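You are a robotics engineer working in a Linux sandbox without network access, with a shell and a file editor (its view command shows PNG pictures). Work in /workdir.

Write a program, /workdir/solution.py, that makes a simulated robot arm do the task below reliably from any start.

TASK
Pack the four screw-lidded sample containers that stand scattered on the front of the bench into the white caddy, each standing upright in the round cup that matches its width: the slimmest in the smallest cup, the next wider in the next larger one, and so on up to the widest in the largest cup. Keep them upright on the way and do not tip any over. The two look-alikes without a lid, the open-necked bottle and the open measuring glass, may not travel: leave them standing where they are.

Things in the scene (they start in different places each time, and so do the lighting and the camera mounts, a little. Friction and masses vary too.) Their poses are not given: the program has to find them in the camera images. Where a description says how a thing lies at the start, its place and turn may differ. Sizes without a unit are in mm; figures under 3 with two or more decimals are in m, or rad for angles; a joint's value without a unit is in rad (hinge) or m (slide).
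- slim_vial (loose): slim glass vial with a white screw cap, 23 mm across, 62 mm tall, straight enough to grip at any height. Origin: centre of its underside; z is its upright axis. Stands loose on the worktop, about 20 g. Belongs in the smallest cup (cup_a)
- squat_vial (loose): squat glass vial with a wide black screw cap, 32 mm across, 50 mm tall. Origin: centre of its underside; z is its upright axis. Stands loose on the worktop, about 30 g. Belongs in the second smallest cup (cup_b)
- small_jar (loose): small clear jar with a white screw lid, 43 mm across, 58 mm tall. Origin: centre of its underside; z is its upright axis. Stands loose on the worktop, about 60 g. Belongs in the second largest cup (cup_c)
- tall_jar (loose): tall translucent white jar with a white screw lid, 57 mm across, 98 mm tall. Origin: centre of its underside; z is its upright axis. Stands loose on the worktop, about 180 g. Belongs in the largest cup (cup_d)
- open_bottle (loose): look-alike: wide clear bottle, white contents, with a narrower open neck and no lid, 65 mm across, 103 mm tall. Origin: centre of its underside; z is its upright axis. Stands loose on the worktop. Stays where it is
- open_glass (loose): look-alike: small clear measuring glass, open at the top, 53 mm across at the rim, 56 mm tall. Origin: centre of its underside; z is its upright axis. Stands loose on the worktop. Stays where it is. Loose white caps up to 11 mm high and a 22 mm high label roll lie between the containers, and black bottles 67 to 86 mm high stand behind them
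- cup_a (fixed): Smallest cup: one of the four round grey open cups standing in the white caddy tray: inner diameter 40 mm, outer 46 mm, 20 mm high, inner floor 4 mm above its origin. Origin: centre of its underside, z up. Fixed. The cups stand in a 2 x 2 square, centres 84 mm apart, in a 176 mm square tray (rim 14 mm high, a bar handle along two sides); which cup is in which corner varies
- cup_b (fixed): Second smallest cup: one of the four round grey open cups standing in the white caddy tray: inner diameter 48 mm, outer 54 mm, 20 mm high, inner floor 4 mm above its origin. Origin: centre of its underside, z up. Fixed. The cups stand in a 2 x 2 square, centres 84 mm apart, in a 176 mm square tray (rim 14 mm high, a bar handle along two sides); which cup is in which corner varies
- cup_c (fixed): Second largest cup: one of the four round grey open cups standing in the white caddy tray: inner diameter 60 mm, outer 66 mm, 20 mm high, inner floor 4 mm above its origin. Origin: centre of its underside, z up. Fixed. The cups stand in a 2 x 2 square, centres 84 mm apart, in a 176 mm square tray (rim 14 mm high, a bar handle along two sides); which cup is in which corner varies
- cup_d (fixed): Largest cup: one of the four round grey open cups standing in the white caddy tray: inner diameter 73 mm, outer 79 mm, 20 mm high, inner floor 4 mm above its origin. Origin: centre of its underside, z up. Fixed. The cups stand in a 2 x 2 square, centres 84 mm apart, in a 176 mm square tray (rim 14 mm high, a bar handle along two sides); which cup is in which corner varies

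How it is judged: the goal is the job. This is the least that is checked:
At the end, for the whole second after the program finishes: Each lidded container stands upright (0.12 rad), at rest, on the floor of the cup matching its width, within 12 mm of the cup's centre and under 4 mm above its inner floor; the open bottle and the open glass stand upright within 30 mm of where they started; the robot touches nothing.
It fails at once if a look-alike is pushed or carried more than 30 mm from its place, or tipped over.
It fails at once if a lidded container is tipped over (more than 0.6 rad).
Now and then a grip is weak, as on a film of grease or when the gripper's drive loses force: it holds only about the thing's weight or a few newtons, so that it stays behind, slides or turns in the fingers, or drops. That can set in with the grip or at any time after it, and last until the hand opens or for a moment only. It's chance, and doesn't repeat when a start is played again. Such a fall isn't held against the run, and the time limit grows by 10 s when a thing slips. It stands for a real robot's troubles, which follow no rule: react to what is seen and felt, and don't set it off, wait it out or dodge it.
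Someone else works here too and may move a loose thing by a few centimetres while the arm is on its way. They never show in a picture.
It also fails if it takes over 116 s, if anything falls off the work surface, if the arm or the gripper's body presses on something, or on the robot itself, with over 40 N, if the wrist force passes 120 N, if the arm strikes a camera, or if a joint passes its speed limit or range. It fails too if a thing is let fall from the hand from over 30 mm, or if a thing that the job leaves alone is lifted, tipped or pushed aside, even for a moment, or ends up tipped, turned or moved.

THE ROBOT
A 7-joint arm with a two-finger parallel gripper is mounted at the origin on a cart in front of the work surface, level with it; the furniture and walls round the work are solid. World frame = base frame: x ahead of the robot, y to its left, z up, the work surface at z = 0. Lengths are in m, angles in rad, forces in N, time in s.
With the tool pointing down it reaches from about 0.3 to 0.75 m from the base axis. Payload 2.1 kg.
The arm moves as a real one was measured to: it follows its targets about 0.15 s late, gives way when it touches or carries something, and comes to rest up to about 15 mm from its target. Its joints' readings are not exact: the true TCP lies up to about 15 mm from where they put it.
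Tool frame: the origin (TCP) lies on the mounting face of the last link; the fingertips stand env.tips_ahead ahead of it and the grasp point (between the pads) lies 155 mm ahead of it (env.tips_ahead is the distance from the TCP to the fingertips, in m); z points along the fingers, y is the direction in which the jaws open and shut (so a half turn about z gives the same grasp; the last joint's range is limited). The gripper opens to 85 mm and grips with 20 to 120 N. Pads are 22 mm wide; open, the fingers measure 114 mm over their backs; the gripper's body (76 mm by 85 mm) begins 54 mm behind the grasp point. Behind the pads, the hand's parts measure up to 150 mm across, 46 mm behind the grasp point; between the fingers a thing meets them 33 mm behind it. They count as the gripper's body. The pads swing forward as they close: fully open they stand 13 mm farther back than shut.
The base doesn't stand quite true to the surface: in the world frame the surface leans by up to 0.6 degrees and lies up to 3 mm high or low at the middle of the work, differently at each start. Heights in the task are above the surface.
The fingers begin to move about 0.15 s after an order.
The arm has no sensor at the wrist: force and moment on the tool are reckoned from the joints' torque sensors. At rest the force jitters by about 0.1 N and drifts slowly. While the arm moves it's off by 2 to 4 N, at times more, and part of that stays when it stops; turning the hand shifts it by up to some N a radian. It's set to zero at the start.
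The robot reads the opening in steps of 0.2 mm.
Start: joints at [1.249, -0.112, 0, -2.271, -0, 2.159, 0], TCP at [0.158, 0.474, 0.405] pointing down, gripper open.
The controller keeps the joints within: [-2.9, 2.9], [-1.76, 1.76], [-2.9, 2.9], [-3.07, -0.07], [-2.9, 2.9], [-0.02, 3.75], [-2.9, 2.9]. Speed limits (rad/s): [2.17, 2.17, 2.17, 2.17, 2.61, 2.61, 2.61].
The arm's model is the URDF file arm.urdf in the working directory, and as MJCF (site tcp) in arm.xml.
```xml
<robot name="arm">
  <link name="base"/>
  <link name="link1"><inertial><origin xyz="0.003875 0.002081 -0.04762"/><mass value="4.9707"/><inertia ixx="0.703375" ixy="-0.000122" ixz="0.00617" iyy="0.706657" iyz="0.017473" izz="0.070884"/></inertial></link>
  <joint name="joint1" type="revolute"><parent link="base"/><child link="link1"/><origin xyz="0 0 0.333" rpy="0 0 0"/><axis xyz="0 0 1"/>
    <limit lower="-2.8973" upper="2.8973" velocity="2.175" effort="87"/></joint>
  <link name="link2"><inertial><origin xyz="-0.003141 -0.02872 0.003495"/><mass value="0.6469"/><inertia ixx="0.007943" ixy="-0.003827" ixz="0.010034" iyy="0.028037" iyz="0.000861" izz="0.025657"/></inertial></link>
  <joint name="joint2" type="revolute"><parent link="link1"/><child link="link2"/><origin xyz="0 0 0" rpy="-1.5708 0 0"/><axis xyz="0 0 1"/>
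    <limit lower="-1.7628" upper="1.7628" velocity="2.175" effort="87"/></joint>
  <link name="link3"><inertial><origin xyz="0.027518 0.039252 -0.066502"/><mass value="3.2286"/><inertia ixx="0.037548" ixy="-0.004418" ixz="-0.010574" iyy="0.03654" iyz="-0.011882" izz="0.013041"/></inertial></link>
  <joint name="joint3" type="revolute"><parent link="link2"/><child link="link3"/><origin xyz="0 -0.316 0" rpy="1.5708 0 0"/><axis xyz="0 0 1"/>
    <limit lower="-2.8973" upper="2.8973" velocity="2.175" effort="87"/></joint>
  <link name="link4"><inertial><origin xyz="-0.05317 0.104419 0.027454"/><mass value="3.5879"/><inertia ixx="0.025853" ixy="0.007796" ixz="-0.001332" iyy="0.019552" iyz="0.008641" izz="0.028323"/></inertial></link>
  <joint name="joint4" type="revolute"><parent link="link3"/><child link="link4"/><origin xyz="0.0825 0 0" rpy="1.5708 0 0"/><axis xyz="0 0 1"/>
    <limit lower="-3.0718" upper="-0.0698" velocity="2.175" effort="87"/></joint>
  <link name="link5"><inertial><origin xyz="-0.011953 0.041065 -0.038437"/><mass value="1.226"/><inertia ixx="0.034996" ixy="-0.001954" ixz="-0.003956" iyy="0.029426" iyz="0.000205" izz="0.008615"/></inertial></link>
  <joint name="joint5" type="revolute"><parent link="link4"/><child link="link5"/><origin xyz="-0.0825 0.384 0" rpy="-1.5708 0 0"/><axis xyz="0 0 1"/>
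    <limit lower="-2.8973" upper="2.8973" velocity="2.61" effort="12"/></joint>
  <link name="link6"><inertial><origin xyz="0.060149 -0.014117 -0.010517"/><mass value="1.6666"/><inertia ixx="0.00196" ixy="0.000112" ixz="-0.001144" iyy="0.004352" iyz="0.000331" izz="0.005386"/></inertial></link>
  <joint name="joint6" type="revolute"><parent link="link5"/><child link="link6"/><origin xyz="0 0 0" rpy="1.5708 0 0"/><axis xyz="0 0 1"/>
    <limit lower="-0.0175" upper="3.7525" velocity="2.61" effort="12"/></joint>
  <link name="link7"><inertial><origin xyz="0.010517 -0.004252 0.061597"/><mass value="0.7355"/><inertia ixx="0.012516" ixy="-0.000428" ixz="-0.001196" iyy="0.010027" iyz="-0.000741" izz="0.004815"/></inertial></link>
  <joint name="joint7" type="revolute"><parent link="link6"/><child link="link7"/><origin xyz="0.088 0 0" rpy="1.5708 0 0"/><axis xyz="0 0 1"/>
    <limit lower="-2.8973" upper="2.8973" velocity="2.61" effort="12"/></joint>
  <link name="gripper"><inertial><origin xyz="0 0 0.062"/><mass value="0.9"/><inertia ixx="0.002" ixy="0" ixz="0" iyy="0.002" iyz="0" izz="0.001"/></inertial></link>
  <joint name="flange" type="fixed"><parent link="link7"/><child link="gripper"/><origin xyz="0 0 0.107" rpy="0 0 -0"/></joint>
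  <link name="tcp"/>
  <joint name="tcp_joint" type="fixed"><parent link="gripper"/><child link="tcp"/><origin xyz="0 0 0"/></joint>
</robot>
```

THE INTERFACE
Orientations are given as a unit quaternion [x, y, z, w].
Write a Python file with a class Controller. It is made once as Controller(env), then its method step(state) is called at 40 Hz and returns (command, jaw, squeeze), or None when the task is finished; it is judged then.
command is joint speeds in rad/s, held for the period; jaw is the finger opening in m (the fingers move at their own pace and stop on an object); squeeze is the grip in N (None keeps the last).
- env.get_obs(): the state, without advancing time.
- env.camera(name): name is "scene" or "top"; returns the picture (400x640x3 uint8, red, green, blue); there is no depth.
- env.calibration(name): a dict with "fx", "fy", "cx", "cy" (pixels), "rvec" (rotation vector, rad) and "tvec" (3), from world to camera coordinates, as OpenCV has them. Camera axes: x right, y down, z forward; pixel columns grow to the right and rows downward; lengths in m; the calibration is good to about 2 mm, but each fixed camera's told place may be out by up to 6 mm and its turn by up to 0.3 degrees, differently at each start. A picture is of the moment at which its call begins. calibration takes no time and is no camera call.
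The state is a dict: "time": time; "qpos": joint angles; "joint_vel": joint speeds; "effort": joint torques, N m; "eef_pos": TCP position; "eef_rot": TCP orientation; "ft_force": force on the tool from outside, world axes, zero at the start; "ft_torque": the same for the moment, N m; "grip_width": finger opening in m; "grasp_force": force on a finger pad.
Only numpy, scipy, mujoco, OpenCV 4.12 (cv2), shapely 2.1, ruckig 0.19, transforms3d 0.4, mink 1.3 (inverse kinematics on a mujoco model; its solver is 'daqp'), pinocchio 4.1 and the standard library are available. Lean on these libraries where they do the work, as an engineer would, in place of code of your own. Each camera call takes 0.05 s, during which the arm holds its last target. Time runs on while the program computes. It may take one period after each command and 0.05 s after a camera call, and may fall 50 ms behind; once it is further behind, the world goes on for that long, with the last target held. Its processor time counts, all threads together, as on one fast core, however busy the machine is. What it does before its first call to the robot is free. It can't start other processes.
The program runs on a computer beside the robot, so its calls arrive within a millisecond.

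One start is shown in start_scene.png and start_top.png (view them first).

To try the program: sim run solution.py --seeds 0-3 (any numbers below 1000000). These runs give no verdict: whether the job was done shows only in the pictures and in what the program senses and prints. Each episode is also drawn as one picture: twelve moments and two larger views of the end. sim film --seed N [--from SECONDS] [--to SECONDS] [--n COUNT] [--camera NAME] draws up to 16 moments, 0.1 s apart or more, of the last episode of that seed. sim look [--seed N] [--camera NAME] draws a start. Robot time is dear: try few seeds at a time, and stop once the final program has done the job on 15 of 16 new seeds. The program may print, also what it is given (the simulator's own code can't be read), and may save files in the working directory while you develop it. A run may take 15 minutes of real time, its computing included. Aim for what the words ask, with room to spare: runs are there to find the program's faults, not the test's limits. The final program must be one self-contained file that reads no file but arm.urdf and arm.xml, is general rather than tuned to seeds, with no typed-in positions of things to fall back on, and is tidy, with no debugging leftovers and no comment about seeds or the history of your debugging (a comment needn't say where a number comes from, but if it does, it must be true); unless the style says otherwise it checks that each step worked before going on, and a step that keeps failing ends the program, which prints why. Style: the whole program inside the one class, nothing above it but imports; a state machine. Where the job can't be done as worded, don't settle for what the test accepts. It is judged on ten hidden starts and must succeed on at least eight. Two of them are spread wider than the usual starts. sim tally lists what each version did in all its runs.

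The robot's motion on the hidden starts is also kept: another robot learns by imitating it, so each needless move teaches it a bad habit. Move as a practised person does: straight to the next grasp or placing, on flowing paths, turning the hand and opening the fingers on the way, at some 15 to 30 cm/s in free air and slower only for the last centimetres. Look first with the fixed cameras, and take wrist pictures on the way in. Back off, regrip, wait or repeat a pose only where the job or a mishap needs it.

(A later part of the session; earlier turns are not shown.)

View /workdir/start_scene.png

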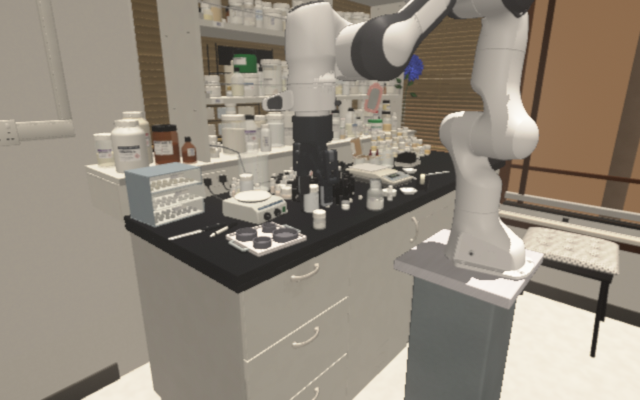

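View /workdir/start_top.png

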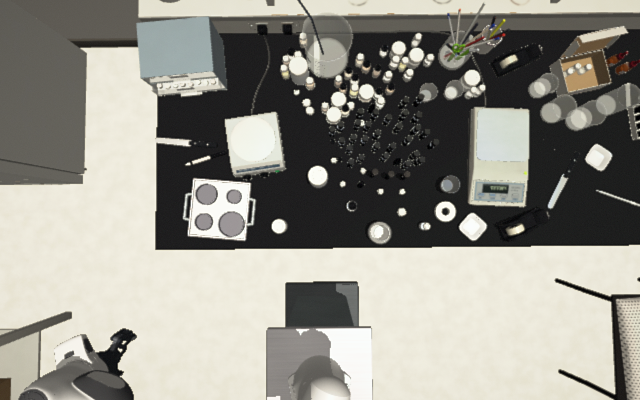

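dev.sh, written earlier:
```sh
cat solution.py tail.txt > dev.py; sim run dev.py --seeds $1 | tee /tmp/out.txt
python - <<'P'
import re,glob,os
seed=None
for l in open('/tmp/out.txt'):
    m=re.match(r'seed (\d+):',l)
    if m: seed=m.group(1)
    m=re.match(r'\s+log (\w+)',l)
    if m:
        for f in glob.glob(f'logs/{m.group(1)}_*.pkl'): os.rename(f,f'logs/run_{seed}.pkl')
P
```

```bash
cd /workdir && wc -l solution.py && sed -n 1,420p solution.py
```

```bash
cd /workdir && sed -n 420,1000p solution.py
```

```bash
cd /workdir && cat dev.sh tail.txt end.py marg.py; sim tally; ls
```

```text
1033 solution.py
import itertools
from types import SimpleNamespace

import cv2
import mink
import mujoco
import numpy as np
import shapely
from scipy.optimize import linear_sum_assignment
from scipy.spatial.transform import Rotation
from scipy.special import expit


class Controller:
    """Packs the four lidded containers into the caddy's cups.

    States: survey -> (reach -> close -> carry -> release) for each container -> withdraw -> done.
    A mishap leads to withdraw, for a fresh look and another try, or to probe, to feel for the cup.

    Things are found in the top picture by fitting a drawing of each. A Kalman filter estimates the
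    errors of the joint readings, the cameras and the surface from outlines seen on the way: the cap
    of the wrist, the base of the hand, the tray and the jars. Poses are (x, y, z, yaw) of the grasp
    point, with the hand pointing down.
    """

    DT = 0.025

    # Each thing as the top camera sees it: a body (r0, z0, r1, z1) under a flat face (r, z), the range
    # of shades of both (0 is the bench, 1 the white tray), the blur (pixels) under which a drawing is
    # compared with the picture, and the largest misfit that still counts as the thing. Pictures are
    # clipped at a thing's brightest shade, so the clear bottle is known by its silhouette alone.
    KINDS = {
        "tall_jar": SimpleNamespace(
            radius=0.0285, height=0.098, body=(0.0288, 0.004, 0.028, 0.082), face=(0.0276, 0.098),
            shades=((0.15, 0.75), (0.45, 1.2)), blur=0.3, misfit=0.24),
        "small_jar": SimpleNamespace(
            radius=0.0215, height=0.058, body=(0.021, 0.003, 0.021, 0.05), face=(0.0212, 0.058),
            shades=((0.2, 0.85), (0.45, 1.2)), blur=0.3, misfit=0.26),
        "label_roll": SimpleNamespace(
            radius=0.031, height=0.022, body=(0.031, 0.011, 0.031, 0.019), face=(0.011, 0.015),
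            shades=((0.45, 1.2), (-0.1, 0.15)), blur=0.3, misfit=0.28),
        "open_bottle": SimpleNamespace(
            radius=0.0325, height=0.103, body=(0.0325, 0.004, 0.0325, 0.062), face=(0.019, 0.103),
            shades=((0.2, 0.35), (0.2, 0.35)), blur=0.3, misfit=0.4),
        "open_glass": SimpleNamespace(
            radius=0.0265, height=0.056, body=(0.0205, 0.001, 0.027, 0.054), face=(0.018, 0.01),
            shades=((0.1, 0.4), (0.2, 0.65)), blur=0.8, misfit=0.35),
        "squat_vial": SimpleNamespace(
            radius=0.016, height=0.05, body=(0.0155, 0.013, 0.0142, 0.031), face=(0.0135, 0.05),
            shades=((0.45, 1.1), (-0.08, 0.03)), blur=0.9, misfit=0.6),
        "slim_vial": SimpleNamespace(
            radius=0.0115, height=0.062, body=(0.0111, 0.01, 0.0104, 0.056), face=(0.008, 0.062),
            shades=((0.35, 0.95), (0.45, 1.2)), blur=0.3, misfit=0.27),
    }
    TRACKING_MISFIT = 0.6  # near a known place, where the arm's shadow may fall on the thing
    LOOSE_CAPS = tuple(SimpleNamespace(radius=r, height=0.011, body=(r, 0.001, r, 0.009), blur=0.3,
                                       face=(r - 0.001, 0.009), shades=((0.3, 1.1), (0.45, 1.2)))
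                       for r in (0.009, 0.0105, 0.012))

    # For each container: its cup's outer radius, the height of the fingertips above its underside,
    # and the narrowest opening of a sound grip (a narrower one has caught it by the edge).
    JOBS = {
        "slim_vial": SimpleNamespace(cup_radius=0.023, tips=0.029, narrowest=0.0200),
        "squat_vial": SimpleNamespace(cup_radius=0.027, tips=0.025, narrowest=0.0262),
        "small_jar": SimpleNamespace(cup_radius=0.033, tips=0.027, narrowest=0.0358),
        "tall_jar": SimpleNamespace(cup_radius=0.0395, tips=0.064, narrowest=0.0495),
    }

    TRAY_HALF, TRAY_RIM, CUP_OFFSET = 0.088, 0.014, 0.042
    CUP_FLOOR, CUP_RIM = 0.010, 0.026  # above the bench: the cups stand on the tray's floor
    CLUTTER_HEIGHT = 0.086
    REACH = 0.78

    # Markers on the arm: the dark disc on top of the wrist, and the black base of the hand.
    WRIST_CAP = SimpleNamespace(radius=0.034, height=0.182, sideways=0.002, lean=0.17)
    HAND_BASE = SimpleNamespace(radius=0.0375, flange=0.0315)

    # Calibration errors that are estimated: joint offsets, camera poses, the surface.
    JOINTS, SURFACE = slice(0, 7), slice(19, 22)
    CAMERA = {"top": slice(7, 13), "scene": slice(13, 19)}
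    PRIOR = np.r_[[0.007] * 7, [0.003] * 12, 0.002, 0.006, 0.006]

    # The arm's servo as a spring and damper in the joints and at the tool, with dry friction.
    JOINT_STIFFNESS = np.diag([40.0, 30, 50, 25, 35, 25, 10])
    JOINT_DAMPING = np.diag([5.0, 6.5, 5, 5, 3, 2.1, 1])
    TOOL_STIFFNESS = np.diag([750.0] * 3 + [15] * 3)
    TOOL_DAMPING = np.diag([33.0] * 3 + [1.8] * 3)
    FRICTION = np.array([0.8, 0.8, 0.8, 0.75, 0.8, 0.85, 0.38])
    SERVO_DELAY = 4  # periods
    MAX_JOINT_SPEED = 1.9

    GRASP_POINT = 0.155
    SQUEEZE, HARD_SQUEEZE = 40.0, 80.0
    TRAVEL_SPEED, VERTICAL_SPEED, TURN_SPEED = 0.26, 0.17, 1.3
    SMOOTHING = np.convolve(np.ones(12), np.ones(5)) / 60
    OVERTRAVEL = 0.006
    MAX_TRIES = 4

    def __init__(self, env):
        cv2.setNumThreads(1)
        self.env = env
        self.model = mujoco.MjModel.from_xml_path("arm.xml")
        self.data = mujoco.MjData(self.model)
        self.ik = mink.Configuration(self.model)
        self.tool_task = mink.FrameTask("tcp", "site", position_cost=1.0, orientation_cost=0.3)
        self.elbow_task = mink.PostureTask(self.model, cost=np.eye(7)[2] * 0.3)
        self.elbow_task.set_target(np.zeros(7))
        self.ik_limits = [mink.ConfigurationLimit(self.model)]

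        self.obs = env.get_obs()
        self.told = {name: env.calibration(name) for name in self.CAMERA}
        self.covariance = np.diag(self.PRIOR ** 2)
        self.set_errors(np.zeros(len(self.PRIOR)))

        q = np.array(self.obs["qpos"])
        point, axes = self.tool(q, self.GRASP_POINT)
        self.ik.update(q)
        start = np.r_[point, np.arctan2(axes[1, 0], axes[0, 0]), np.zeros(7)]
        self.recent = np.tile(start, (len(self.SMOOTHING), 1))
        self.path = np.empty((0, 4))
        self.reference = np.tile(q, (self.SERVO_DELAY + 1, 1))
        self.target = q.copy()
        self.wanted_target = q.copy()
        self.push = np.zeros(3)
        self.lag = np.zeros(3)
        self.clock = self.obs["time"]
        self.jaw, self.squeeze = 0.085, self.SQUEEZE

        self.pixel = {}  # where the top camera sees the top of each known thing
        self.cup_pixel = {}
        self.packed = {}  # container -> whether it has been seen standing in its cup
        self.tries = dict.fromkeys(self.JOBS, 0)
        self.job = None
        self.goal = start[:4]
        self.spot = None  # where a container went missing
        self.shot = None  # the camera that takes a picture in the next period
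        self.side_view = None  # the last scene picture, unless something has moved since
        self.free_force = None
        self.enter("survey")

    # ------------------------------------------------------------------ state machine

    def step(self, state):
        self.obs = state
        self.track()
        if np.linalg.norm(self.lag) > 0.03:
            self.give_up("the arm is blocked")
        else:
            getattr(self, "state_" + self.state)()
        if self.state == "done":
            return None
        return self.servo(), self.jaw, self.squeeze

    def enter(self, state):
        self.state, self.entered = state, self.obs["time"]
        self.shot = self.free_force = None

    def elapsed(self):
        return self.obs["time"] - self.entered

    def say(self, text):
        print(f"{self.obs['time']:5.1f} s  {text}")

    def give_up(self, reason):
        self.say("stopping: " + reason)
        self.enter("done")

    def state_survey(self):
        missing = self.survey(self.picture("top"), self.picture("scene"))
        if not missing:
            self.fetch_next()
        elif self.elapsed() > 2:
            self.give_up("cannot find " + ", ".join(missing))

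    def fetch_next(self):
        """Start on the container that is freest and nearest the caddy's end of the bench."""
        todo = [name for name in self.JOBS if name not in self.packed]
        if not todo:
            self.withdraw([self.cup(name) for name, seen in self.packed.items() if not seen], 0.03)
            return
        self.job = name = min(todo, key=lambda name: (
            self.best_pose(name, self.grasp_point(name), self.opening(name))[1]
            + 3 * np.linalg.norm(self.position(name) - self.cameras["scene"].place)))
        if self.out_of_tries():
            return
        self.say("fetching " + name)
        self.enter("reach")
        self.head_for_container()
        self.set_out = self.hand()
        self.last_look_due = True
        self.shots = [(0.066, "scene")]  # (distance from the goal, camera)
        if sum(self.tries.values()) == 1:
            self.shots[:0] = [(0.38, "top"), (0.28, "scene")]

    def out_of_tries(self):
        self.tries[self.job] += 1
        if self.tries[self.job] > self.MAX_TRIES:
            self.give_up(f"{self.job} is still not packed after {self.MAX_TRIES} tries")
        return self.state == "done"

    def head_for_container(self):
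        name = self.job
        self.plan(self.best_pose(name, self.grasp_point(name), self.opening(name))[0], self.opening(name), (0.025, 0.08))

    def state_reach(self):
        name = self.job
        if np.linalg.norm(self.hand() - self.set_out) > 0.055:
            self.jaw = self.opening(name)
        camera, self.shot = self.shot, None
        if camera == "scene" and self.look_from_side(name) and not self.last_look_due:
            self.back_off(f"{name} has shifted under the hand")
            return
        if camera == "top":
            moved, missed = self.look_from_top()
            if name in missed:
                self.back_off(f"{name} is not where it was")
                return
            if moved:
                self.head_for_container()
        if camera:
            self.steer(self.grasp_point(name))

        if self.last_look_due and self.about_to_hide(name):
            self.last_look_due, self.shot = False, "top"
        elif self.shots and np.linalg.norm((self.goal - self.smoothed())[:3]) < self.shots[0][0]:
            self.shot = self.shots.pop(0)[1]

        if self.touching(6.0):
            self.halt()
            self.back_off(f"a finger touched something on the way down to {name}")
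        elif self.remaining() < 0.003 and np.hypot(*self.lag[:2]) < 0.003:
            self.close_hand()
        elif self.elapsed() > 12:
            self.back_off(f"the hand does not come to rest at {name}")

    def close_hand(self):
        self.enter("close")
        self.jaw, self.squeeze, self.shot = 0.0, self.SQUEEZE, "top"

    def state_close(self):
        name, width = self.job, self.obs["grip_width"]
        if self.shot:
            self.shot = None
            self.look_from_top()
        firm = self.obs["grasp_force"] > 0.6 * self.SQUEEZE
        self.centred = self.JOBS[name].narrowest < width < 2 * self.KINDS[name].radius + 0.003
        if firm and self.centred:
            self.grip_width = width
            self.hang = self.hand()[2] - self.position(name)[2]
            del self.pixel[name]
            self.enter("carry")
            pose = self.best_pose(name, self.set_down_point(name), self.release_opening(name))[0]
            self.plan(pose, width, (0.028, 0.045), held=name)
        elif firm or width < 0.01 or self.elapsed() > 1.0:
            self.say(f"no sound grip on {name}: {width * 1000:.0f} mm, {self.obs['grasp_force']:.0f} N")
            self.jaw = self.opening(name)
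            self.enter("reopen")

    def state_reopen(self):
        """After a grip that was only weak, close again on the spot; after any other, look again."""
        if self.obs["grip_width"] < self.jaw - 0.008 and self.elapsed() < 1.0:
            return
        if not self.centred:
            self.back_off(f"looking for {self.job} again")
        elif not self.out_of_tries():
            self.close_hand()

    def state_carry(self):
        if self.lost_hold():
            return
        if self.touching(3.5) or self.remaining() < 0.0003:
            self.halt()
            self.first_touch = self.hand()[2]
            if self.first_touch - self.goal[2] - self.OVERTRAVEL < 0.011:
                self.let_go()
            else:
                self.say(f"{self.job} touched down early: it has slid in the fingers or is on the rim")
                across = np.array([np.cos(self.goal[3]), np.sin(self.goal[3]), 0, 0])
                self.probes = [self.goal + shift * across for shift in (0.006, -0.006, 0.0)]
                self.probe_next()

    def probe_next(self):
        """Lift a little, shift across the jaws and come down again."""
        here, self.goal = self.recent[-1, :4], self.probes.pop(0)
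        above = np.r_[self.goal[:2], self.first_touch + 0.008, self.goal[3]]
        self.follow([here, np.r_[here[:2], above[2:]], above, self.goal], 0.03)
        self.enter("probe")

    def state_probe(self):
        if self.lost_hold() or self.elapsed() < 0.6:
            return
        if self.touching(3.5) or self.remaining() < 0.0003:
            self.halt()
            if self.hand()[2] < self.first_touch - 0.008 or not self.probes:
                self.let_go()
            else:
                self.probe_next()

    def lost_hold(self):
        """Squeeze harder if the grip weakens, and back off if the hand is empty."""
        if self.obs["grip_width"] < 0.6 * self.grip_width:
            self.back_off(f"{self.job} has slipped from the fingers")
            return True
        if self.obs["grasp_force"] < 0.4 * self.SQUEEZE:
            self.squeeze = self.HARD_SQUEEZE
        return False

    def let_go(self):
        self.jaw = self.release_opening(self.job)
        self.enter("release")

    def state_release(self):
        name = self.job
        if name not in self.packed:
            self.pixel[name] = self.pixel_of(name, self.cup(name)[:2])
            self.packed[name] = False
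            self.look_from_top()
            self.look_from_side()
        elif self.obs["grip_width"] > self.grip_width + 0.005:
            self.fetch_next()
        elif self.elapsed() > 2:
            self.give_up("the hand does not open")

    def back_off(self, reason):
        self.say(reason)
        self.jaw = self.opening(self.job)
        self.spot = self.position(self.job) if self.job in self.pixel else np.r_[self.hand()[:2], 0.0]
        self.withdraw([self.spot], 0.06)

    def withdraw(self, spots, radius):
        """Move the least that gives the top camera a clear view of some spots on the bench."""
        here = self.recent[-1, :4]
        ways = self.spokes(np.arctan2(here[1], here[0]) + np.pi + np.array([0, -0.5, 0.5, -1, 1, -1.5, 1.5]))
        for distance, way in itertools.product(np.arange(0.04, 0.25, 0.02), ways):
            pose = np.r_[here[:2] + distance * way[:2], max(here[2], 0.16), here[3]]
            arm = self.skeleton(pose)
            if np.hypot(*pose[:2]) > 0.33 and not any(self.hidden("top", spot + [0, 0, 0.04], radius, arm) for spot in spots):
                break
        self.enter("withdraw")
        self.plan(pose, self.jaw)

    def state_withdraw(self):
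        if self.remaining() > 0.004:
            return
        self.look_from_side()
        missed = self.look_from_top(thorough=True)[1]
        lost = [name for name in self.JOBS if name in missed and name not in self.packed]
        unseen = [name for name, seen in self.packed.items() if not seen]
        if lost and self.spot is not None:
            self.withdraw([self.spot], 0.13)
            self.spot = None
        elif lost:
            self.give_up(f"cannot see {', '.join(lost)} standing on the bench or in the right cup")
        elif len(self.packed) < len(self.JOBS):
            self.fetch_next()
        else:
            self.say(f"all set down, but cannot see {', '.join(unseen)} in the cup" if unseen else "all four are packed")
            self.enter("done")

    def touching(self, force):
        """Whether the last, vertical part of a move has met something."""
        upward, offset = self.obs["ft_force"][2], self.hand() - self.goal[:3]
        if self.free_force is None:
            if np.hypot(*offset[:2]) < 0.008 and offset[2] < 0.06:
                self.free_force = upward
            return False
        self.free_force += np.clip(upward - self.free_force, -0.15, 0.03)
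        return upward - self.free_force > force

    def about_to_hide(self, name):
        kind = self.KINDS[name]
        middle = self.position(name) + [0, 0, kind.height / 2]
        return self.hidden("top", middle, kind.radius + 0.012, self.skeleton(self.smoothed()))

    # ------------------------------------------------------------------ hand geometry and planning

    def opening(self, name):
        return min(0.085, 2 * self.KINDS[name].radius + 0.034)

    def release_opening(self, name):
        return 2 * self.KINDS[name].radius + 0.022

    def tips(self, width):
        """How far the fingertips stand ahead of the grasp point at an opening."""
        return self.env.tips_ahead - self.GRASP_POINT - 0.0572 + np.sqrt(0.0575 ** 2 - (width / 2 - 0.0055) ** 2)

    def grasp_point(self, name):
        return self.position(name) + [0, 0, self.JOBS[name].tips + self.tips(2 * self.KINDS[name].radius)]

    def set_down_point(self, name):
        return self.cup(name) + [0, 0, self.hang - self.OVERTRAVEL]

    def hand_boxes(self, width):
        """Rows of half thickness, half span and underside height, relative to the grasp point."""
        tips = self.tips(width)
        return np.array([[0.012, width / 2 + 0.015, -tips],
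                         [0.020, width / 2 + 0.022, 0.035 - tips],
                         [0.020, 0.075, 0.044],
                         [0.038, 0.043, 0.054]])

    def obstacles(self, skip=None):
        """Rows of x, y, radius and top height."""
        rows = [np.r_[self.position(name)[:2], self.KINDS[name].radius, self.position(name)[2] + self.KINDS[name].height
                      + (self.CUP_FLOOR if name in self.packed else 0)] for name in self.pixel if name != skip]
        rows += [np.r_[self.cup(name)[:2], job.cup_radius, self.cup(name)[2] + self.CUP_RIM - self.CUP_FLOOR]
                 for name, job in self.JOBS.items()]
        clutter = self.lift(self.clutter, self.CLUTTER_HEIGHT / 2)
        clutter = np.c_[clutter[:, :2], np.full(len(clutter), 0.008), clutter[:, 2] + self.CLUTTER_HEIGHT / 2]
        return np.vstack([rows, clutter])

    @staticmethod
    def gaps(xy, yaw, boxes, obstacles):
        """Horizontal gap of each pose's boxes to each obstacle, indexed [pose, box, obstacle]."""
        dx, dy = (obstacles[None, :, :2] - xy[:, None]).transpose(2, 0, 1)
        cos, sin = np.cos(yaw)[:, None], np.sin(yaw)[:, None]
        across = np.abs(dx * cos + dy * sin)[:, None] - boxes[:, 0, None]
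        along = np.abs(dx * sin - dy * cos)[:, None] - boxes[:, 1, None]
        return np.hypot(np.maximum(across, 0), np.maximum(along, 0)) - obstacles[:, 2]

    def best_pose(self, name, point, width):
```

```text
    def best_pose(self, name, point, width):
        """The pose at a point, and its cost: clear of the neighbours, turned little, side on to the scene camera."""
        now = self.recent[-1, 3]
        yaws = np.arctan2(point[1], point[0]) + np.arange(-2.5, 2.5, 0.05)
        obstacles = self.obstacles(skip=name)
        obstacles = obstacles[np.linalg.norm(obstacles[:, :2] - point[:2], axis=1) < 0.15]
        boxes = self.hand_boxes(width)
        gaps = self.gaps(np.tile(point[:2], (len(yaws), 1)), yaws, boxes, obstacles)
        headroom = point[2] + boxes[:, 2, None] - obstacles[:, 3]
        room = np.maximum(gaps, 4 * headroom).min(axis=(1, 2), initial=0.025)
        view = point - self.cameras["scene"].place
        cost = (((0.025 - room) / 0.01) ** 2 + 0.15 * np.abs(yaws - now)
                + 0.6 * np.sin(yaws - np.arctan2(view[1], view[0])) ** 2)
        return np.r_[point, yaws[cost.argmin()]], cost.min()

    def plan(self, goal, width, slow=(0.0, 1.0), held=None):
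        """Head for the goal along the lowest arch that clears everything; slow is (last length, its speed)."""
        start, self.goal = self.recent[-1, :4], goal
        distance, turn = np.hypot(*(goal - start)[:2]), abs(goal[3] - start[3])
        corners = [start]
        if distance > 0.004 or turn > 0.05:
            share = np.linspace(0, 1, 2 + int(distance / 0.012) + int(turn / 0.15))
            line = start + share[:, None] * (goal - start)
            obstacles = self.obstacles()
            near = shapely.distance(shapely.LineString(line[[0, -1], :2]), shapely.points(obstacles[:, :2])) < 0.13
            obstacles, boxes = obstacles[near], self.hand_boxes(max(width, self.obs["grip_width"]))
            if held:
                boxes = np.vstack([boxes, [self.KINDS[held].radius, self.KINDS[held].radius, -self.hang]])
            under = self.gaps(line[:, :2], line[:, 3], boxes, obstacles) < 0.015
            needed = (under * (obstacles[:, 3] - boxes[:, 2, None])).max(axis=(1, 2), initial=0.0)
            needed = np.maximum(needed, self.CUP_RIM - boxes[:, 2].min()) + 0.028
            needed[[0, -1]] = np.maximum(needed[[0, -1]], [start[2], goal[2]])
            hull = shapely.MultiPoint(np.r_[np.c_[share, needed], [[0, -1], [1, -1]]]).convex_hull
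            for s, z in sorted(corner for corner in set(hull.exterior.coords) if corner[1] > -1):
                corner = start + s * (goal - start)
                corner[2] = z
                corners.append(corner)
        if corners[-1][2] > goal[2] + slow[0]:
            corners.append(goal + [0, 0, slow[0], 0])
        self.follow(corners + [goal], [self.TRAVEL_SPEED] * (len(corners) - 1) + [min(slow[1], self.TRAVEL_SPEED)])

    def follow(self, corners, speeds):
        """Replace the path by straight legs through some poses; smoothing rounds the corners later."""
        legs = np.diff(corners, axis=0)
        times = np.max([np.linalg.norm(legs[:, :3], axis=1) / speeds,
                        np.abs(legs[:, 2]) / self.VERTICAL_SPEED, np.abs(legs[:, 3]) / self.TURN_SPEED], axis=0)
        times = np.r_[0, np.cumsum(times)]
        ticks = np.arange(1, times[-1] / self.DT + 1) * self.DT
        self.path = np.stack([np.interp(ticks, times, column) for column in np.transpose(corners)], axis=1)

    def steer(self, point):
        """Bend the rest of the path to a slightly better estimate of its end."""
        change = np.r_[point - self.goal[:3], 0]
        self.goal = self.goal + change
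        if len(self.path):
            self.path = self.path + np.minimum(np.arange(1, len(self.path) + 1) / min(len(self.path), 8), 1)[:, None] * change
        else:
            self.path = self.goal[None]

    def smoothed(self):
        return self.SMOOTHING @ self.recent[:, :4]

    def remaining(self):
        return np.inf if len(self.path) else np.linalg.norm((self.smoothed() - self.recent[-1, :4])[:3])

    def halt(self):
        """Drop the path and stay at the height the hand has reached."""
        self.path = np.empty((0, 4))
        self.recent[:] = self.SMOOTHING @ self.recent
        self.recent[:, 2] = self.hand()[2]

    # ------------------------------------------------------------------ arm control

    def tool(self, q, ahead=0.0):
        """The point on the tool axis this far ahead of the TCP, and the tool's axes."""
        self.data.qpos[:] = q
        mujoco.mj_kinematics(self.model, self.data)
        axes = self.data.site_xmat[0].reshape(3, 3).copy()
        return self.data.site_xpos[0] + ahead * axes[:, 2], axes

    def hand(self):
        return self.tool(self.obs["qpos"] + self.errors[self.JOINTS], self.GRASP_POINT)[0]

    def track(self):
        """Integrate the grasp point's lag behind its reference into a small correcting force."""
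        self.lag = self.tool(self.reference[1], self.GRASP_POINT)[0] - self.tool(self.obs["qpos"], self.GRASP_POINT)[0]
        self.push = np.clip(self.push + 1500 * self.DT * np.clip(self.lag, -0.003, 0.003), -6, 6)

    def advance(self):
        """Move the joint reference on by one period of the smoothed path."""
        pose = self.path[0] if len(self.path) else self.recent[-1, :4]
        self.recent = np.vstack([self.recent[1:], np.r_[pose, self.errors[self.JOINTS]]])
        self.path = self.path[1:]
        x, y, z, yaw, *offsets = self.SMOOTHING @ self.recent
        self.tool_task.set_target(mink.SE3.from_rotation_and_translation(
            mink.SO3.from_rpy_radians(np.pi, 0, yaw), np.array([x, y, z + self.GRASP_POINT])))
        for _ in range(2):
            speed = mink.solve_ik(self.ik, [self.tool_task, self.elbow_task], self.DT, "daqp",
                                  damping=1e-6, limits=self.ik_limits)
            self.ik.integrate_inplace(speed, self.DT)
        self.reference = np.vstack([self.reference[1:], self.ik.q - offsets])

    def servo(self):
        """Joint speeds that lead the reference by what damping, inertia and friction will take."""
        now = self.env.get_obs()["time"]
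        periods = int(np.clip(round((now - self.clock) / self.DT), 1, 3))
        self.clock = now
        for _ in range(periods):
            self.advance()
        q = self.reference[-1]
        speed = (q - self.reference[-2]) / self.DT
        acceleration = (q - self.reference[-2] - self.reference[-3] + self.reference[-4]) / (2 * self.DT ** 2)
        point = self.tool(q, self.GRASP_POINT)[0]
        mujoco.mj_comPos(self.model, self.data)
        mujoco.mj_makeM(self.model, self.data)
        jacobian, at_grasp, inertial = np.zeros((6, 7)), np.zeros((3, 7)), np.zeros(7)
        mujoco.mj_jacSite(self.model, self.data, jacobian[:3], jacobian[3:], 0)
        mujoco.mj_jac(self.model, self.data, at_grasp, None, point, self.model.nbody - 1)
        mujoco.mj_mulM(self.model, self.data, inertial, np.clip(acceleration, -6, 6))
        torque = ((self.JOINT_DAMPING + jacobian.T @ self.TOOL_DAMPING @ jacobian) @ speed + inertial
                  + self.FRICTION * np.tanh(speed / 0.015) + at_grasp.T @ self.push)
        wanted = q + np.linalg.solve(self.JOINT_STIFFNESS + jacobian.T @ self.TOOL_STIFFNESS @ jacobian, torque)
        if self.shot:
            wanted = wanted + speed * self.DT  # the target stands still during the coming picture
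        change = (wanted - self.wanted_target) / periods
        command = (change + 0.6 * (wanted - self.target - change)) / self.DT
        command /= max(1.0, np.abs(command).max() / self.MAX_JOINT_SPEED)
        self.wanted_target = wanted
        self.target = self.target + command * self.DT
        return command

    # ------------------------------------------------------------------ calibration

    def camera(self, name, errors):
        told, error = self.told[name], errors[self.CAMERA[name]]
        axes = cv2.Rodrigues(np.array(told["rvec"], float))[0]
        return SimpleNamespace(place=error[:3] - axes.T @ told["tvec"], axes=axes @ cv2.Rodrigues(error[3:])[0],
                               focal=np.array([told["fx"], told["fy"]]), centre=np.array([told["cx"], told["cy"]]))

    def set_errors(self, errors):
        self.errors = errors
        self.cameras = {name: self.camera(name, errors) for name in self.CAMERA}

    def project(self, name, points, errors=None):
        camera = self.cameras[name] if errors is None else self.camera(name, errors)
        local = (points - camera.place) @ camera.axes.T
        return local[..., :2] / local[..., 2:] * camera.focal + camera.centre

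    def surface(self, xy, errors=None):
        height, *slope = (self.errors if errors is None else errors)[self.SURFACE]
        return height + (xy - np.array([0.5, 0.0])) @ slope

    def lift(self, pixels, height, errors=None):
        """The points this high above the surface that the top camera sees at these pixels."""
        camera = self.cameras["top"] if errors is None else self.camera("top", errors)
        flat = (np.asarray(pixels) - camera.centre) / camera.focal
        rays = flat @ camera.axes[:2] + camera.axes[2]
        slope = (self.errors if errors is None else errors)[self.SURFACE][1:]
        drop = self.surface(camera.place[:2], errors) + height - camera.place[2]
        return camera.place + rays * (drop / (rays[..., 2] - rays[..., :2] @ slope))[..., None]

    def position(self, name):
        """The centre of a thing's underside."""
        height = self.KINDS[name].height
        return self.lift(self.pixel[name], height) - [0, 0, height]

    def pixel_of(self, name, xy):
        return self.project("top", np.r_[xy, self.surface(xy) + self.KINDS[name].height])

    def cup(self, name):
        """The centre of the floor of a container's cup."""
        return self.lift(self.cup_pixel[name], self.TRAY_RIM) + [0, 0, self.CUP_FLOOR - self.TRAY_RIM]

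    def register(self, camera, picture, anchor, outline, normals, noise):
        """Find an outline near its predicted place and update the calibration (a Kalman step).

        anchor maps calibration errors to a world point on the outlined thing; outline is in pixels,
        with normals towards the brighter side.
        """
        expected = self.project(camera, anchor(self.errors))
        nudged = self.errors + 1e-5 * np.eye(len(self.errors))
        slopes = np.array([self.project(camera, anchor(e), e) - expected for e in nudged]).T / 1e-5
        spread = slopes @ self.covariance @ slopes.T + noise ** 2 * np.eye(2)
        found = self.match(picture, outline, normals, int(np.clip(3.5 * np.sqrt(spread.diagonal().max()), 2, 16)))
        if found is None or found[0] @ np.linalg.solve(spread, found[0]) > 16:
            return False
        gain = self.covariance @ slopes.T @ np.linalg.inv(spread)
        self.covariance = self.covariance - gain @ slopes @ self.covariance
        self.set_errors(self.errors + gain @ found[0])
        return True

    def normals(self, camera, points, directions):
        """Pixels of outline points, and their unit normals given as world directions."""
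        pixels = self.project(camera, points)
        normals = self.project(camera, points + 0.001 * directions) - pixels
        return pixels, normals / np.linalg.norm(normals, axis=1, keepdims=True)

    @staticmethod
    def spokes(angles):
        return np.c_[np.cos(angles), np.sin(angles), np.zeros(len(angles))]

    def wrist_cap(self, q):
        """The centre of the dark cap on top of the wrist, and two axes in its plane."""
        cap = self.WRIST_CAP
        point, axes = self.tool(q, -cap.height)
        outward, _, sideways = self.data.xmat[6].reshape(3, 3).T
        slanted = outward * np.cos(cap.lean) + axes[:, 2] * np.sin(cap.lean)
        return point + cap.sideways * sideways, slanted, sideways.copy()

    def register_wrist(self, picture):
        centre, first, second = self.wrist_cap(picture.q + self.errors[self.JOINTS])
        angles = np.linspace(0, 2 * np.pi, 48, endpoint=False)[:, None]
        spokes = np.cos(angles) * first + np.sin(angles) * second
        outline = self.normals("top", centre + self.WRIST_CAP.radius * spokes, spokes)
        if not self.register("top", picture, lambda e: self.wrist_cap(picture.q + e[self.JOINTS])[0], *outline, 0.3):
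            self.covariance[self.JOINTS, self.JOINTS] += 0.1 * np.diag(self.PRIOR[self.JOINTS] ** 2)  # search wider next time

    def cylinder(self, centre, axis, end_radius, radius, sides):
        """Outline of a cylinder from the scene camera: its flanks, and the near arc of the end at centre."""
        view = centre - self.cameras["scene"].place
        side = np.cross(view, axis) / np.linalg.norm(np.cross(view, axis))
        angles = np.linspace(-0.9, 0.9, 12)[:, None]
        arc = centre + end_radius * (np.sin(angles) * side + np.cos(angles) * np.cross(side, axis))
        flanks = [centre + sign * radius * side + sides[:, None] * axis for sign in (-1, 1)]
        directions = np.repeat([-axis, -side, side], [len(arc), len(sides), len(sides)], axis=0)
        return self.normals("scene", np.vstack([arc] + flanks), directions)

    def register_hand(self, picture):
        base = self.HAND_BASE
        centre, axes = self.tool(picture.q + self.errors[self.JOINTS])
        outline = self.cylinder(centre, axes[:, 2], base.flange, base.radius, np.linspace(0.012, 0.042, 10))
        return self.register("scene", picture, lambda e: self.tool(picture.q + e[self.JOINTS], 0.015)[0],
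                             *outline, 0.4)

    def register_tray(self, picture):
        """Tie the scene camera to the top one by the tray's silhouette near its corners, clear of the handles."""
        angles = self.tray_yaw + np.pi / 4 + np.arange(4) * np.pi / 2
        rim = self.lift(self.tray_pixel, self.TRAY_RIM) + np.sqrt(2) * self.TRAY_HALF * self.spokes(angles)
        corners = self.project("scene", np.vstack([rim, rim - [0, 0, self.TRAY_RIM]]))
        hull = cv2.convexHull(np.float32(corners))[:, 0]
        pixels, normals = [], []
        for a, b in zip(hull, np.roll(hull, -1, axis=0)):
            length = np.linalg.norm(b - a)
            shares = np.linspace(0.25, 0.75, 5) if length < 10 else np.r_[0.03:0.2:5j, 0.8:0.97:5j]
            pixels += [a + share * (b - a) for share in shares]
            normals += [np.array([a[1] - b[1], b[0] - a[0]]) / length] * len(shares)
        pixels, normals = np.array(pixels), np.array(normals)
        bench = np.median(self.sample(picture.grey, pixels - 8 * normals))
        silhouette = SimpleNamespace(grey=np.minimum(picture.grey, bench + 100))
        return self.register("scene", silhouette, lambda e: self.lift(self.tray_pixel, self.TRAY_RIM, e),
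                             pixels, normals, 0.3)

    def register_thing(self, picture, name):
        kind, foot = self.KINDS[name], self.position(name)
        if self.hidden("scene", foot + [0, 0, 0.012], kind.radius, self.occluders(picture.q, name)):
            return False
        pixels, normals = self.cylinder(foot, np.array([0, 0, 1.0]), kind.radius, kind.radius, np.linspace(0.006, 0.028, 8))
< truncated lines 258-338 >
...(self, camera, point, radius, spheres):
        """Whether any sphere cuts into a camera's view of a ball round a point."""
        place = self.cameras[camera].place
        ray = point - place
        share = (spheres[:, :3] - place) @ ray / (ray @ ray)
        apart = np.linalg.norm(spheres[:, :3] - place - share[:, None] * ray, axis=1)
        return bool(np.any((share < 1) & (apart < spheres[:, 3] + radius * share)))

    # ------------------------------------------------------------------ finding things from above

    def tray_edges(self, centre, yaw):
        """Points along the outside of the tray's rim, with outward normals."""
        outward = self.spokes(yaw + np.repeat(np.arange(4), 20) * np.pi / 2)
        along = np.tile(np.linspace(-0.083, 0.083, 20), 4)[:, None] * np.cross([0, 0, 1], outward)
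        return centre + self.TRAY_HALF * outward + along, outward

    def find_caddy(self, picture):
        """Find the tray and tell its cups apart."""
        cell = 0.005
        xs, ys = np.arange(0.2, 0.85, cell), np.arange(-0.75, 0.75, cell)
        grid = np.stack(np.meshgrid(xs, ys, [self.TRAY_RIM], indexing="ij"), axis=-1)[:, :, 0]
        plan = self.sample(picture.grey, self.project("top", grid))
        x, y = np.mgrid[-21:22, -21:22] * cell

        def contrast(bright, dark):
            return np.maximum(cv2.filter2D(plan, -1, np.float32(bright / bright.sum() - dark / dark.sum())), 0)

        best = (0.0,)
        for yaw in np.arange(0, np.pi / 2, np.pi / 36):
            a, b = np.abs(x * np.cos(yaw) + y * np.sin(yaw)), np.abs(y * np.cos(yaw) - x * np.sin(yaw))
            past_rim = np.maximum(a, b) - self.TRAY_HALF
            from_cup = np.hypot(a - self.CUP_OFFSET, b - self.CUP_OFFSET)
            rim = contrast(np.abs(past_rim + 0.005) < 0.005, np.abs(past_rim - 0.005) < 0.005)
            cups = contrast((from_cup > 0.038) & (past_rim < -0.005), from_cup < 0.02)
            _, score, _, (j, i) = cv2.minMaxLoc(rim * np.sqrt(cups))
            if score > best[0]:
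                best = (score, grid[i, j], yaw)
        if not best[0]:
            return False
        _, centre, yaw = best
        for _ in range(3):
            pixels, normals = self.normals("top", *self.tray_edges(centre, yaw))
            found = self.match(picture, pixels, -normals, 2)
            if found is None:
                return False
            self.tray_pixel = self.project("top", centre) + found[0]
            centre, yaw = self.lift(self.tray_pixel, self.TRAY_RIM), yaw - found[1]
        self.tray_yaw = yaw

        cups = centre + np.sqrt(2) * self.CUP_OFFSET * self.spokes(yaw + np.pi / 4 + np.arange(4) * np.pi / 2)
        spokes = self.spokes(np.linspace(0, 2 * np.pi, 40, endpoint=False))
        radii = np.array([job.cup_radius for job in self.JOBS.values()])[:, None, None]
        inside, outside = (self.sample(picture.grey, self.project("top", cups[:, None, None] + (radii + d) * spokes))
                           for d in (-0.002, 0.003))
        for corner, size in zip(*linear_sum_assignment((outside - inside).mean(axis=2), maximize=True)):
            self.cup_pixel[list(self.JOBS)[size]] = self.project("top", cups[corner])
        return True

    def learn_bench(self, picture):
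        """The bench's outline and shade, and the shade of white, from the first picture."""
        grey = picture.grey
        u, v = self.tray_pixel.astype(int)
        around = grey[max(v - 45, 0):v + 45, max(u - 45, 0):u + 45]
        dark, self.white = np.percentile(around, [15, 90])
        labels = cv2.connectedComponents(cv2.erode(np.uint8(grey < 0.6 * dark + 0.4 * self.white), np.ones((5, 5))))[1]
        beside = labels[max(v - 45, 0):v + 45, max(u - 45, 0):u + 45]
        within_reach = np.hypot(*self.lift(np.mgrid[:grey.shape[1], :grey.shape[0]].T, 0.0).T[:2]).T < self.REACH + 0.15
        bench = (labels == np.bincount(beside[beside > 0]).argmax()) & within_reach
        self.bench = cv2.fillConvexPoly(np.zeros(grey.shape, np.uint8), cv2.convexHull(cv2.findNonZero(np.uint8(bench))), 1)
        bare = bench & (grey < cv2.morphologyEx(cv2.medianBlur(grey, 5), cv2.MORPH_OPEN, np.ones((25, 25))) + 14)
        weight = cv2.GaussianBlur(np.float32(bare), (0, 0), 7) + 1e-3
        self.bench_shade = (cv2.GaussianBlur(grey * bare, (0, 0), 7) + 1e-3 * dark) / weight

    def relief(self, picture):
        """A top picture scaled so that the bare bench is 0 and white is 1, and where it shows the bench."""
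        clear = self.bench.copy()
        spheres = self.arm_spheres(picture.q)
        top = self.cameras["top"]
        for pixel, (_, _, z, radius) in zip(self.project("top", spheres[:, :3]), spheres):
            cv2.circle(clear, pixel.round().astype(int), int(2 + radius * top.focal[0] / (top.place[2] - z)), 0, -1)
        return SimpleNamespace(shade=np.float32((picture.grey - self.bench_shade) / (self.white - self.bench_shade)),
                               clear=np.float32(clear))

    def cover(self, ground, xy, r0, z0, r1, z1):
        """How much of each ground point an upright cone frustum at xy hides from the top camera."""
        place = self.cameras["top"].place
        k0, k1 = place[2] / (place[2] - z0), place[2] / (place[2] - z1)
        dx, dy = (ground[..., i] - place[i] - (xy[i] - place[i]) * k0 for i in (0, 1))
        sweep = (xy - place[:2]) * (k1 - k0) + 1e-7
        length, growth = np.hypot(*sweep), r1 * k1 - r0 * k0
        along, across = (dx * sweep[0] + dy * sweep[1]) / length, np.abs(dx * sweep[1] - dy * sweep[0]) / length
        sine = np.clip(growth / length, -0.999, 0.999)
        t = np.clip((along + across * sine / np.sqrt(1 - sine ** 2)) / length, 0, 1)
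        return expit((r0 * k0 + t * growth - np.hypot(along - t * length, across)) / 0.0011)

    def layers(self, ground, xy, kind):
        face = self.cover(ground, xy, *kind.face, *kind.face)
        return np.stack([self.cover(ground, xy, *kind.body) * (1 - face), face], axis=-1)

    def window(self, xy, kind, margin):
        """Pixel grid round a thing."""
        u, v = self.project("top", np.r_[xy, kind.height / 2]).round().astype(int)
        half = int(kind.radius / 0.003 + margin)
        return np.stack(np.meshgrid(np.arange(u - half, u + half + 1), np.arange(v - half, v + half + 1)), axis=-1)

    def fit(self, relief, kind, xy):
        """Fit a thing's drawing to the picture near xy; returns the relative misfit and the better xy."""
        pixels = self.window(xy, kind, 9)
        ground = self.lift(pixels, 0.0)
        inside = self.cover(ground, xy, kind.radius + 0.007, 0, kind.radius + 0.007, kind.height) > 0.5
        usable = inside & (self.sample(relief.clear, pixels) > 0.5)
        if usable.sum() < 0.55 * inside.sum():
            return np.inf, xy
        low, high = np.array(kind.shades).T
        ground, seen = ground[usable], np.minimum(self.sample(relief.shade, pixels)[usable], high.max())
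        trust = np.ones(len(seen))
        for rounds_left in range(4, -1, -1):
            layers = self.layers(ground, xy, kind)
            weighted = layers.T * trust
            shades = np.linalg.solve(weighted @ layers + 0.3 * np.eye(2), weighted @ seen + 0.15 * (low + high))
            shades = np.clip(shades, low, high)
            drawn = layers @ shades
            misses = seen - drawn
            trust = 1 / (1 + (misses / 0.3) ** 2)
            if rounds_left:
                slopes = np.array([self.layers(ground, xy + d, kind) @ shades - drawn for d in 3e-4 * np.eye(2)]) / 3e-4
                weighted = slopes * trust
                xy = xy + np.linalg.solve(weighted @ slopes.T + 100 * np.eye(2), weighted @ misses).clip(-0.003, 0.003)

        def energy(values):
            image = np.zeros(usable.shape)
            image[usable] = values
            return (cv2.GaussianBlur(image, (5, 5), kind.blur) ** 2).sum() + 1e-9

        counted = np.where(layers.sum(axis=1) > 0.2, 1, np.sqrt(trust))  # neighbours may show in the margin
        return np.sqrt(energy(counted * misses) / energy(drawn)), xy

    def search(self, relief, name, centres, reach):
        """The free places within reach of the centres that look most like a thing, as (misfit, xy), best first."""
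        kind, span = self.KINDS[name], int(reach / 0.003)
        shade = cv2.GaussianBlur(np.minimum(relief.shade * relief.clear, float(np.max(kind.shades))), (5, 5), 0.8)
        peaks = []
        for centre in centres:
            template = self.layers(self.lift(self.window(centre, kind, 5), 0.0), centre, kind) @ np.mean(kind.shades, axis=1)
            template = cv2.GaussianBlur(np.float32(template), (5, 5), 0.8)
            area = self.sample(shade, self.window(centre, kind, 5 + span))
            cost = cv2.matchTemplate(area, template, cv2.TM_SQDIFF)
            cost /= 2 * cv2.matchTemplate(area, template, cv2.TM_CCORR).clip(0) + cost
            rows, columns = np.nonzero((cost == cv2.erode(cost, np.ones((7, 7)))) & (cost < 0.6))
            pixels = self.project("top", np.r_[centre, kind.height / 2]) + np.c_[columns, rows] - span
            peaks += zip(cost[rows, columns], self.lift(pixels, kind.height / 2)[:, :2])
        taken = [(self.position(other)[:2], self.KINDS[other].radius + 0.5 * kind.radius) for other in self.pixel if other != name]
        taken += [(self.cup(other)[:2], 0.05 + 0.5 * kind.radius) for other in self.JOBS]
        fits, count = [], (10 if kind.radius < 0.02 else 5) if len(centres) > 1 else 3
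        for _, xy in sorted(peaks, key=lambda peak: peak[0]):
            if len(fits) < count and np.hypot(*xy) < self.REACH and all(np.hypot(*(xy - at)) > gap for at, gap in taken):
                taken.append((xy, 0.015))
                fits.append(self.fit(relief, kind, xy))
        return sorted(fits, key=lambda found: found[0])

    def cap_misfit(self, relief, xy):
        """How badly a loose cap fits the blob that a slim vial at xy would make."""
        at = self.lift(self.project("top", np.r_[xy, 0.035]), 0.005)[:2]
        return min(self.fit(relief, cap, at)[0] for cap in self.LOOSE_CAPS)

    def find(self, relief, name, near=None):
        """Where a thing stands, near a place or anywhere on the front of the bench, or None."""
        tiles = [np.array(xy) for xy in itertools.product((0.41, 0.55, 0.69), np.arange(-0.56, 0.57, 0.14))
                 if np.hypot(*xy) < self.REACH + 0.08]
        fits = self.search(relief, name, tiles if near is None else [near], 0.08)
        fits = [(misfit, xy) for misfit, xy in fits if misfit < (self.KINDS[name].misfit if near is None else self.TRACKING_MISFIT)]
        if name == "slim_vial":
            fits = [(misfit ** 2 / self.cap_misfit(relief, xy), xy) for misfit, xy in fits]
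            fits = sorted((found for found in fits if found[0] < 0.27), key=lambda found: found[0])
        return fits[0][1] if fits else None

    def survey(self, top, scene):
        """Find everything in the first pictures; returns what was needed but not found."""
        self.pixel = {}
        if not self.find_caddy(top):
            return ["the caddy"]
        self.learn_bench(top)
        self.register_tray(scene)
        self.register_hand(scene)
        self.side_view = scene
        self.first_relief = relief = self.relief(top)
        for name in self.KINDS:
            xy = self.find(relief, name)
            if xy is not None:
                self.pixel[name] = self.pixel_of(name, xy)
        for name in ("tall_jar", "small_jar", "squat_vial"):
            if name in self.pixel:
                self.register_thing(scene, name)
        self.map_clutter(relief)
        return [name for name in self.JOBS if name not in self.pixel]

    def map_clutter(self, relief):
        """Pixels of whatever else stands on the bench, bar the loose caps; its height is not known."""
        detail = cv2.morphologyEx(relief.shade, cv2.MORPH_TOPHAT, np.ones((9, 9)))  # smooth glare is no obstacle
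        shade = np.where(relief.shade > 0.35, relief.shade, np.minimum(detail, relief.shade)) * relief.clear
        _, _, stats, centres = cv2.connectedComponentsWithStats(np.uint8(shade > 0.3))
        for label in np.nonzero((stats[:, cv2.CC_STAT_AREA] > 20) & (stats[:, cv2.CC_STAT_AREA] < 80))[0]:
            cv2.circle(shade, centres[label].round().astype(int), 5, 0, -1)
        pixels = np.stack(np.mgrid[1:shade.shape[1]:3, 1:shade.shape[0]:3], axis=-1).reshape(-1, 2)
        pixels = pixels[cv2.dilate(shade, np.ones((3, 3), np.uint8))[pixels[:, 1], pixels[:, 0]] > 0.07]
        ground = self.lift(pixels, 0.0)
        keep = np.ones(len(pixels), bool)
        for name in self.pixel:
            radius, height = self.KINDS[name].radius + 0.011, self.KINDS[name].height
            keep &= self.cover(ground, self.position(name)[:2], radius, 0, radius, height) < 0.5
        local = Rotation.from_euler("z", -self.tray_yaw).apply(ground - self.lift(self.tray_pixel, 0.0))
        along, out = np.sort(np.abs(local[:, :2]), axis=1).T
        keep &= out > self.TRAY_HALF + np.where(along < 0.055, 0.034, 0.012)  # the handles stand out mid-side
        self.clutter = pixels[keep]

    def in_cup(self, relief, name):
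        """Whether a container's lid shows where it would with the container upright in its cup."""
        kind, cup = self.KINDS[name], self.cup(name)
        spokes = self.spokes(np.linspace(0, 2 * np.pi, 12, endpoint=False))
        lid = cup + [0, 0, kind.height] + kind.face[0] * np.vstack([0.4 * spokes, 0.75 * spokes])
        pixels = self.project("top", lid + np.vstack([0.002 * spokes, 0.006 * spokes])[:, None])
        seen, empty = (self.sample(image.shade, pixels).mean(axis=1) for image in (relief, self.first_relief))
        lid_shade = float(np.mean(kind.shades[1]) > 0.5)
        return bool(np.any(np.abs(seen - lid_shade) < 0.3 * np.abs(empty - lid_shade)))

    def look_from_top(self, thorough=False):
        """Update the calibration and all things in view from a top picture; returns the moved and the missed."""
        picture = self.picture("top")
        self.register_wrist(picture)
        relief, arm = self.relief(picture), self.arm_spheres(picture.q)
        moved, missed = [], []
        for name, kind in self.KINDS.items():
            was = self.position(name) if name in self.pixel else None
            if self.packed.get(name) or (was is None and not (thorough and name in self.JOBS)):
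                continue
            middle = (self.cup(name) if was is None else was) + [0, 0, kind.height / 2]
            in_view = not self.hidden("top", middle, kind.radius + 0.003, arm)
            if was is not None and not in_view:
                continue
            xy = None
            if name in self.packed or was is None:
                if in_view and self.in_cup(relief, name):
                    self.packed[name], self.pixel[name] = True, self.pixel_of(name, self.cup(name)[:2])
                    continue
```

```text
cat solution.py tail.txt > dev.py; sim run dev.py --seeds $1 | tee /tmp/out.txt
python - <<'P'
import re,glob,os
seed=None
for l in open('/tmp/out.txt'):
    m=re.match(r'seed (\d+):',l)
    if m: seed=m.group(1)
    m=re.match(r'\s+log (\w+)',l)
    if m:
        for f in glob.glob(f'logs/{m.group(1)}_*.pkl'): os.rename(f,f'logs/run_{seed}.pkl')
P


import pickle, time as _t, hashlib
Base = Controller
class Rec:
    def __init__(s, env, D): s.env=env; s.D=D; s.tips_ahead=env.tips_ahead; s.c=None
    def get_obs(s): return s.env.get_obs()
    def calibration(s,n): r=s.env.calibration(n); s.D['c'+n]=r; return r
    def camera(s,n):
        o=s.env.get_obs(); im=s.env.camera(n); c=s.c
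        s.D['shots'].append(dict(cam=n,obs=o,im=im,state=c.state,job=c.job,errors=c.errors.copy(),pixel=dict(c.pixel),packed=dict(c.packed))); return im
class Controller(Base):
    def __init__(s, env):
        s.D={'shots':[],'log':[],'say':[]}; r=Rec(env,s.D); Base.__init__(s,r); r.c=s
    def say(s,t): s.D['say'].append((s.obs['time'],t)); Base.say(s,t)
    def step(s,st):
        t=_t.process_time()
        try: r=Base.step(s,st)
        except Exception:
            import traceback; traceback.print_exc(); r=None
        s.D['log'].append(dict(obs=st,state=s.state,job=s.job,hand=s.hand(),lag=s.lag.copy(),push=s.push.copy(),cmd=r,cpu=_t.process_time()-t,errors=s.errors.copy(),goal=getattr(s,'goal',None)))
        if r is None or st['time']>112:
            s.D['cup_pixel']=s.cup_pixel; s.D['pixel']=s.pixel; s.D['tray']=(s.tray_pixel,s.tray_yaw)
            k=hashlib.md5(np.array(s.D['ctop']['tvec']).tobytes()).hexdigest()[:6]; print('log',k); pickle.dump(s.D,open(f'/workdir/logs/{k}_{_t.time_ns()}.pkl','wb')); return None
        return r
from rp import *
ims=[]
for seed in map(int,sys.argv[1:]):
    c,D=open_run(seed); s=[s for s in D['shots'] if s['cam']=='top'][-1]; L=D['log']; o=(c.tray_pixel-[45,50]).astype(int)
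    im=cv2.resize(s['im'][o[1]:o[1]+100,o[0]:o[0]+100,::-1],None,fx=4,fy=4,interpolation=cv2.INTER_CUBIC); cv2.putText(im,str(seed),(5,20),0,.7,(0,255,0),2); ims.append(im)
    td=[(L[i]['job'][:5],round((L[i]['hand'][2]-L[i]['goal'][2]-.006)*1000,1)) for i in range(1,len(L)) if L[i]['state'] in('release','probe') and L[i-1]['state']=='carry']
    print(seed,[(a,float(b)) for a,b in td],'maxcpu',sorted(round(l['cpu']*1000) for l in L)[-4:],'maxlag',round(max(np.linalg.norm(l['lag']) for l in L)*1000))
cv2.imwrite('/tmp/a.png',mont(ims,4))
from off import *
from multiprocessing import Pool
def f(seed):
    c,d=load(seed); o={}
    for n,v in c.debug.items():
        o[n]=(v[0][0],min([m for m,xy in v[1:] if np.hypot(*(xy-v[0][1]))>.02]+[9]))
    rel=c.first_relief; r=[]; raw=[]
    for m,xy in c.debug['slim_vial']:
        if m<.45:
            px=c.project('top',np.r_[xy,.035]); cp=[c.fit(rel,k,c.lift(px,.005)[:2])[0] for k in c.LOOSE_CAPS]; r.append(m/min(cp)); raw.append((m,min(cp),int(np.argmin(cp))))
    o['ratio']=(r[0],min(r[1:])); o['prod']=(r[0]*raw[0][0],min(a*b[0] for a,b in zip(r[1:],raw[1:])))
    return seed,o,raw
if __name__=='__main__':
    R=Pool(4).map(f,list(range(24))+list(range(100,220)))
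    for n in R[0][1]:
        a=np.array([r[1][n] for r in R]); k=np.argsort(a[:,1]/a[:,0])[:4]
        print(n,'best',np.percentile(a[:,0],[0,50,95,100]),'second',np.percentile(a[:,1],[0,5,50]),[(R[i][0],*a[i].round(2).tolist()) for i in k])
    print(np.array(R[0][2]).T)
version 1, probe.py: 2 runs, on seeds 0-1; peak wrist force 0 N, highest fall 0 mm, largest shift of a thing to be left alone 0 mm
version 2, probe2.py: 1 runs, on seeds 0; peak wrist force 0 N, highest fall 0 mm, largest shift of a thing to be left alone 0 mm
version 3, probe2.py: 1 runs, on seeds 0; peak wrist force 1 N, highest fall 0 mm, largest shift of a thing to be left alone 0 mm
version 4, probe.py: 22 runs, on seeds 2-23; peak wrist force 0 N, highest fall 0 mm, largest shift of a thing to be left alone 0 mm
version 5, dev.py: 2 runs, on seeds 0-1; peak wrist force 12 N, highest fall 0 mm, largest shift of a thing to be left alone 0 mm
version 6, dev.py: 6 runs, on seeds 2-7; peak wrist force 13 N, highest fall 838 mm, largest shift of a thing to be left alone 0 mm
version 7, dev.py: 5 runs, on seeds 2,8-11; peak wrist force 12 N, highest fall 1 mm, largest shift of a thing to be left alone 0 mm
The program as it stands hasn't run.
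arm.urdf
arm.xml
ba.py
capfit.py
cov.py
ctl.py
data
dev.py
dev.sh
end.py
fake.py
id.py
id2.py
idx.py
kin.py
logs
looks
marg.py
mont.py
mysim.py
off.py
pics
probe.py
probe2.py
room.py
rp.py
show.py
solution.py
start_scene.png
start_top.png
tail.txt
tl.py
tune.py
ups.py
v1.py
v1_solution.py
v2.py
v3.py
v4.py
vis.py
```

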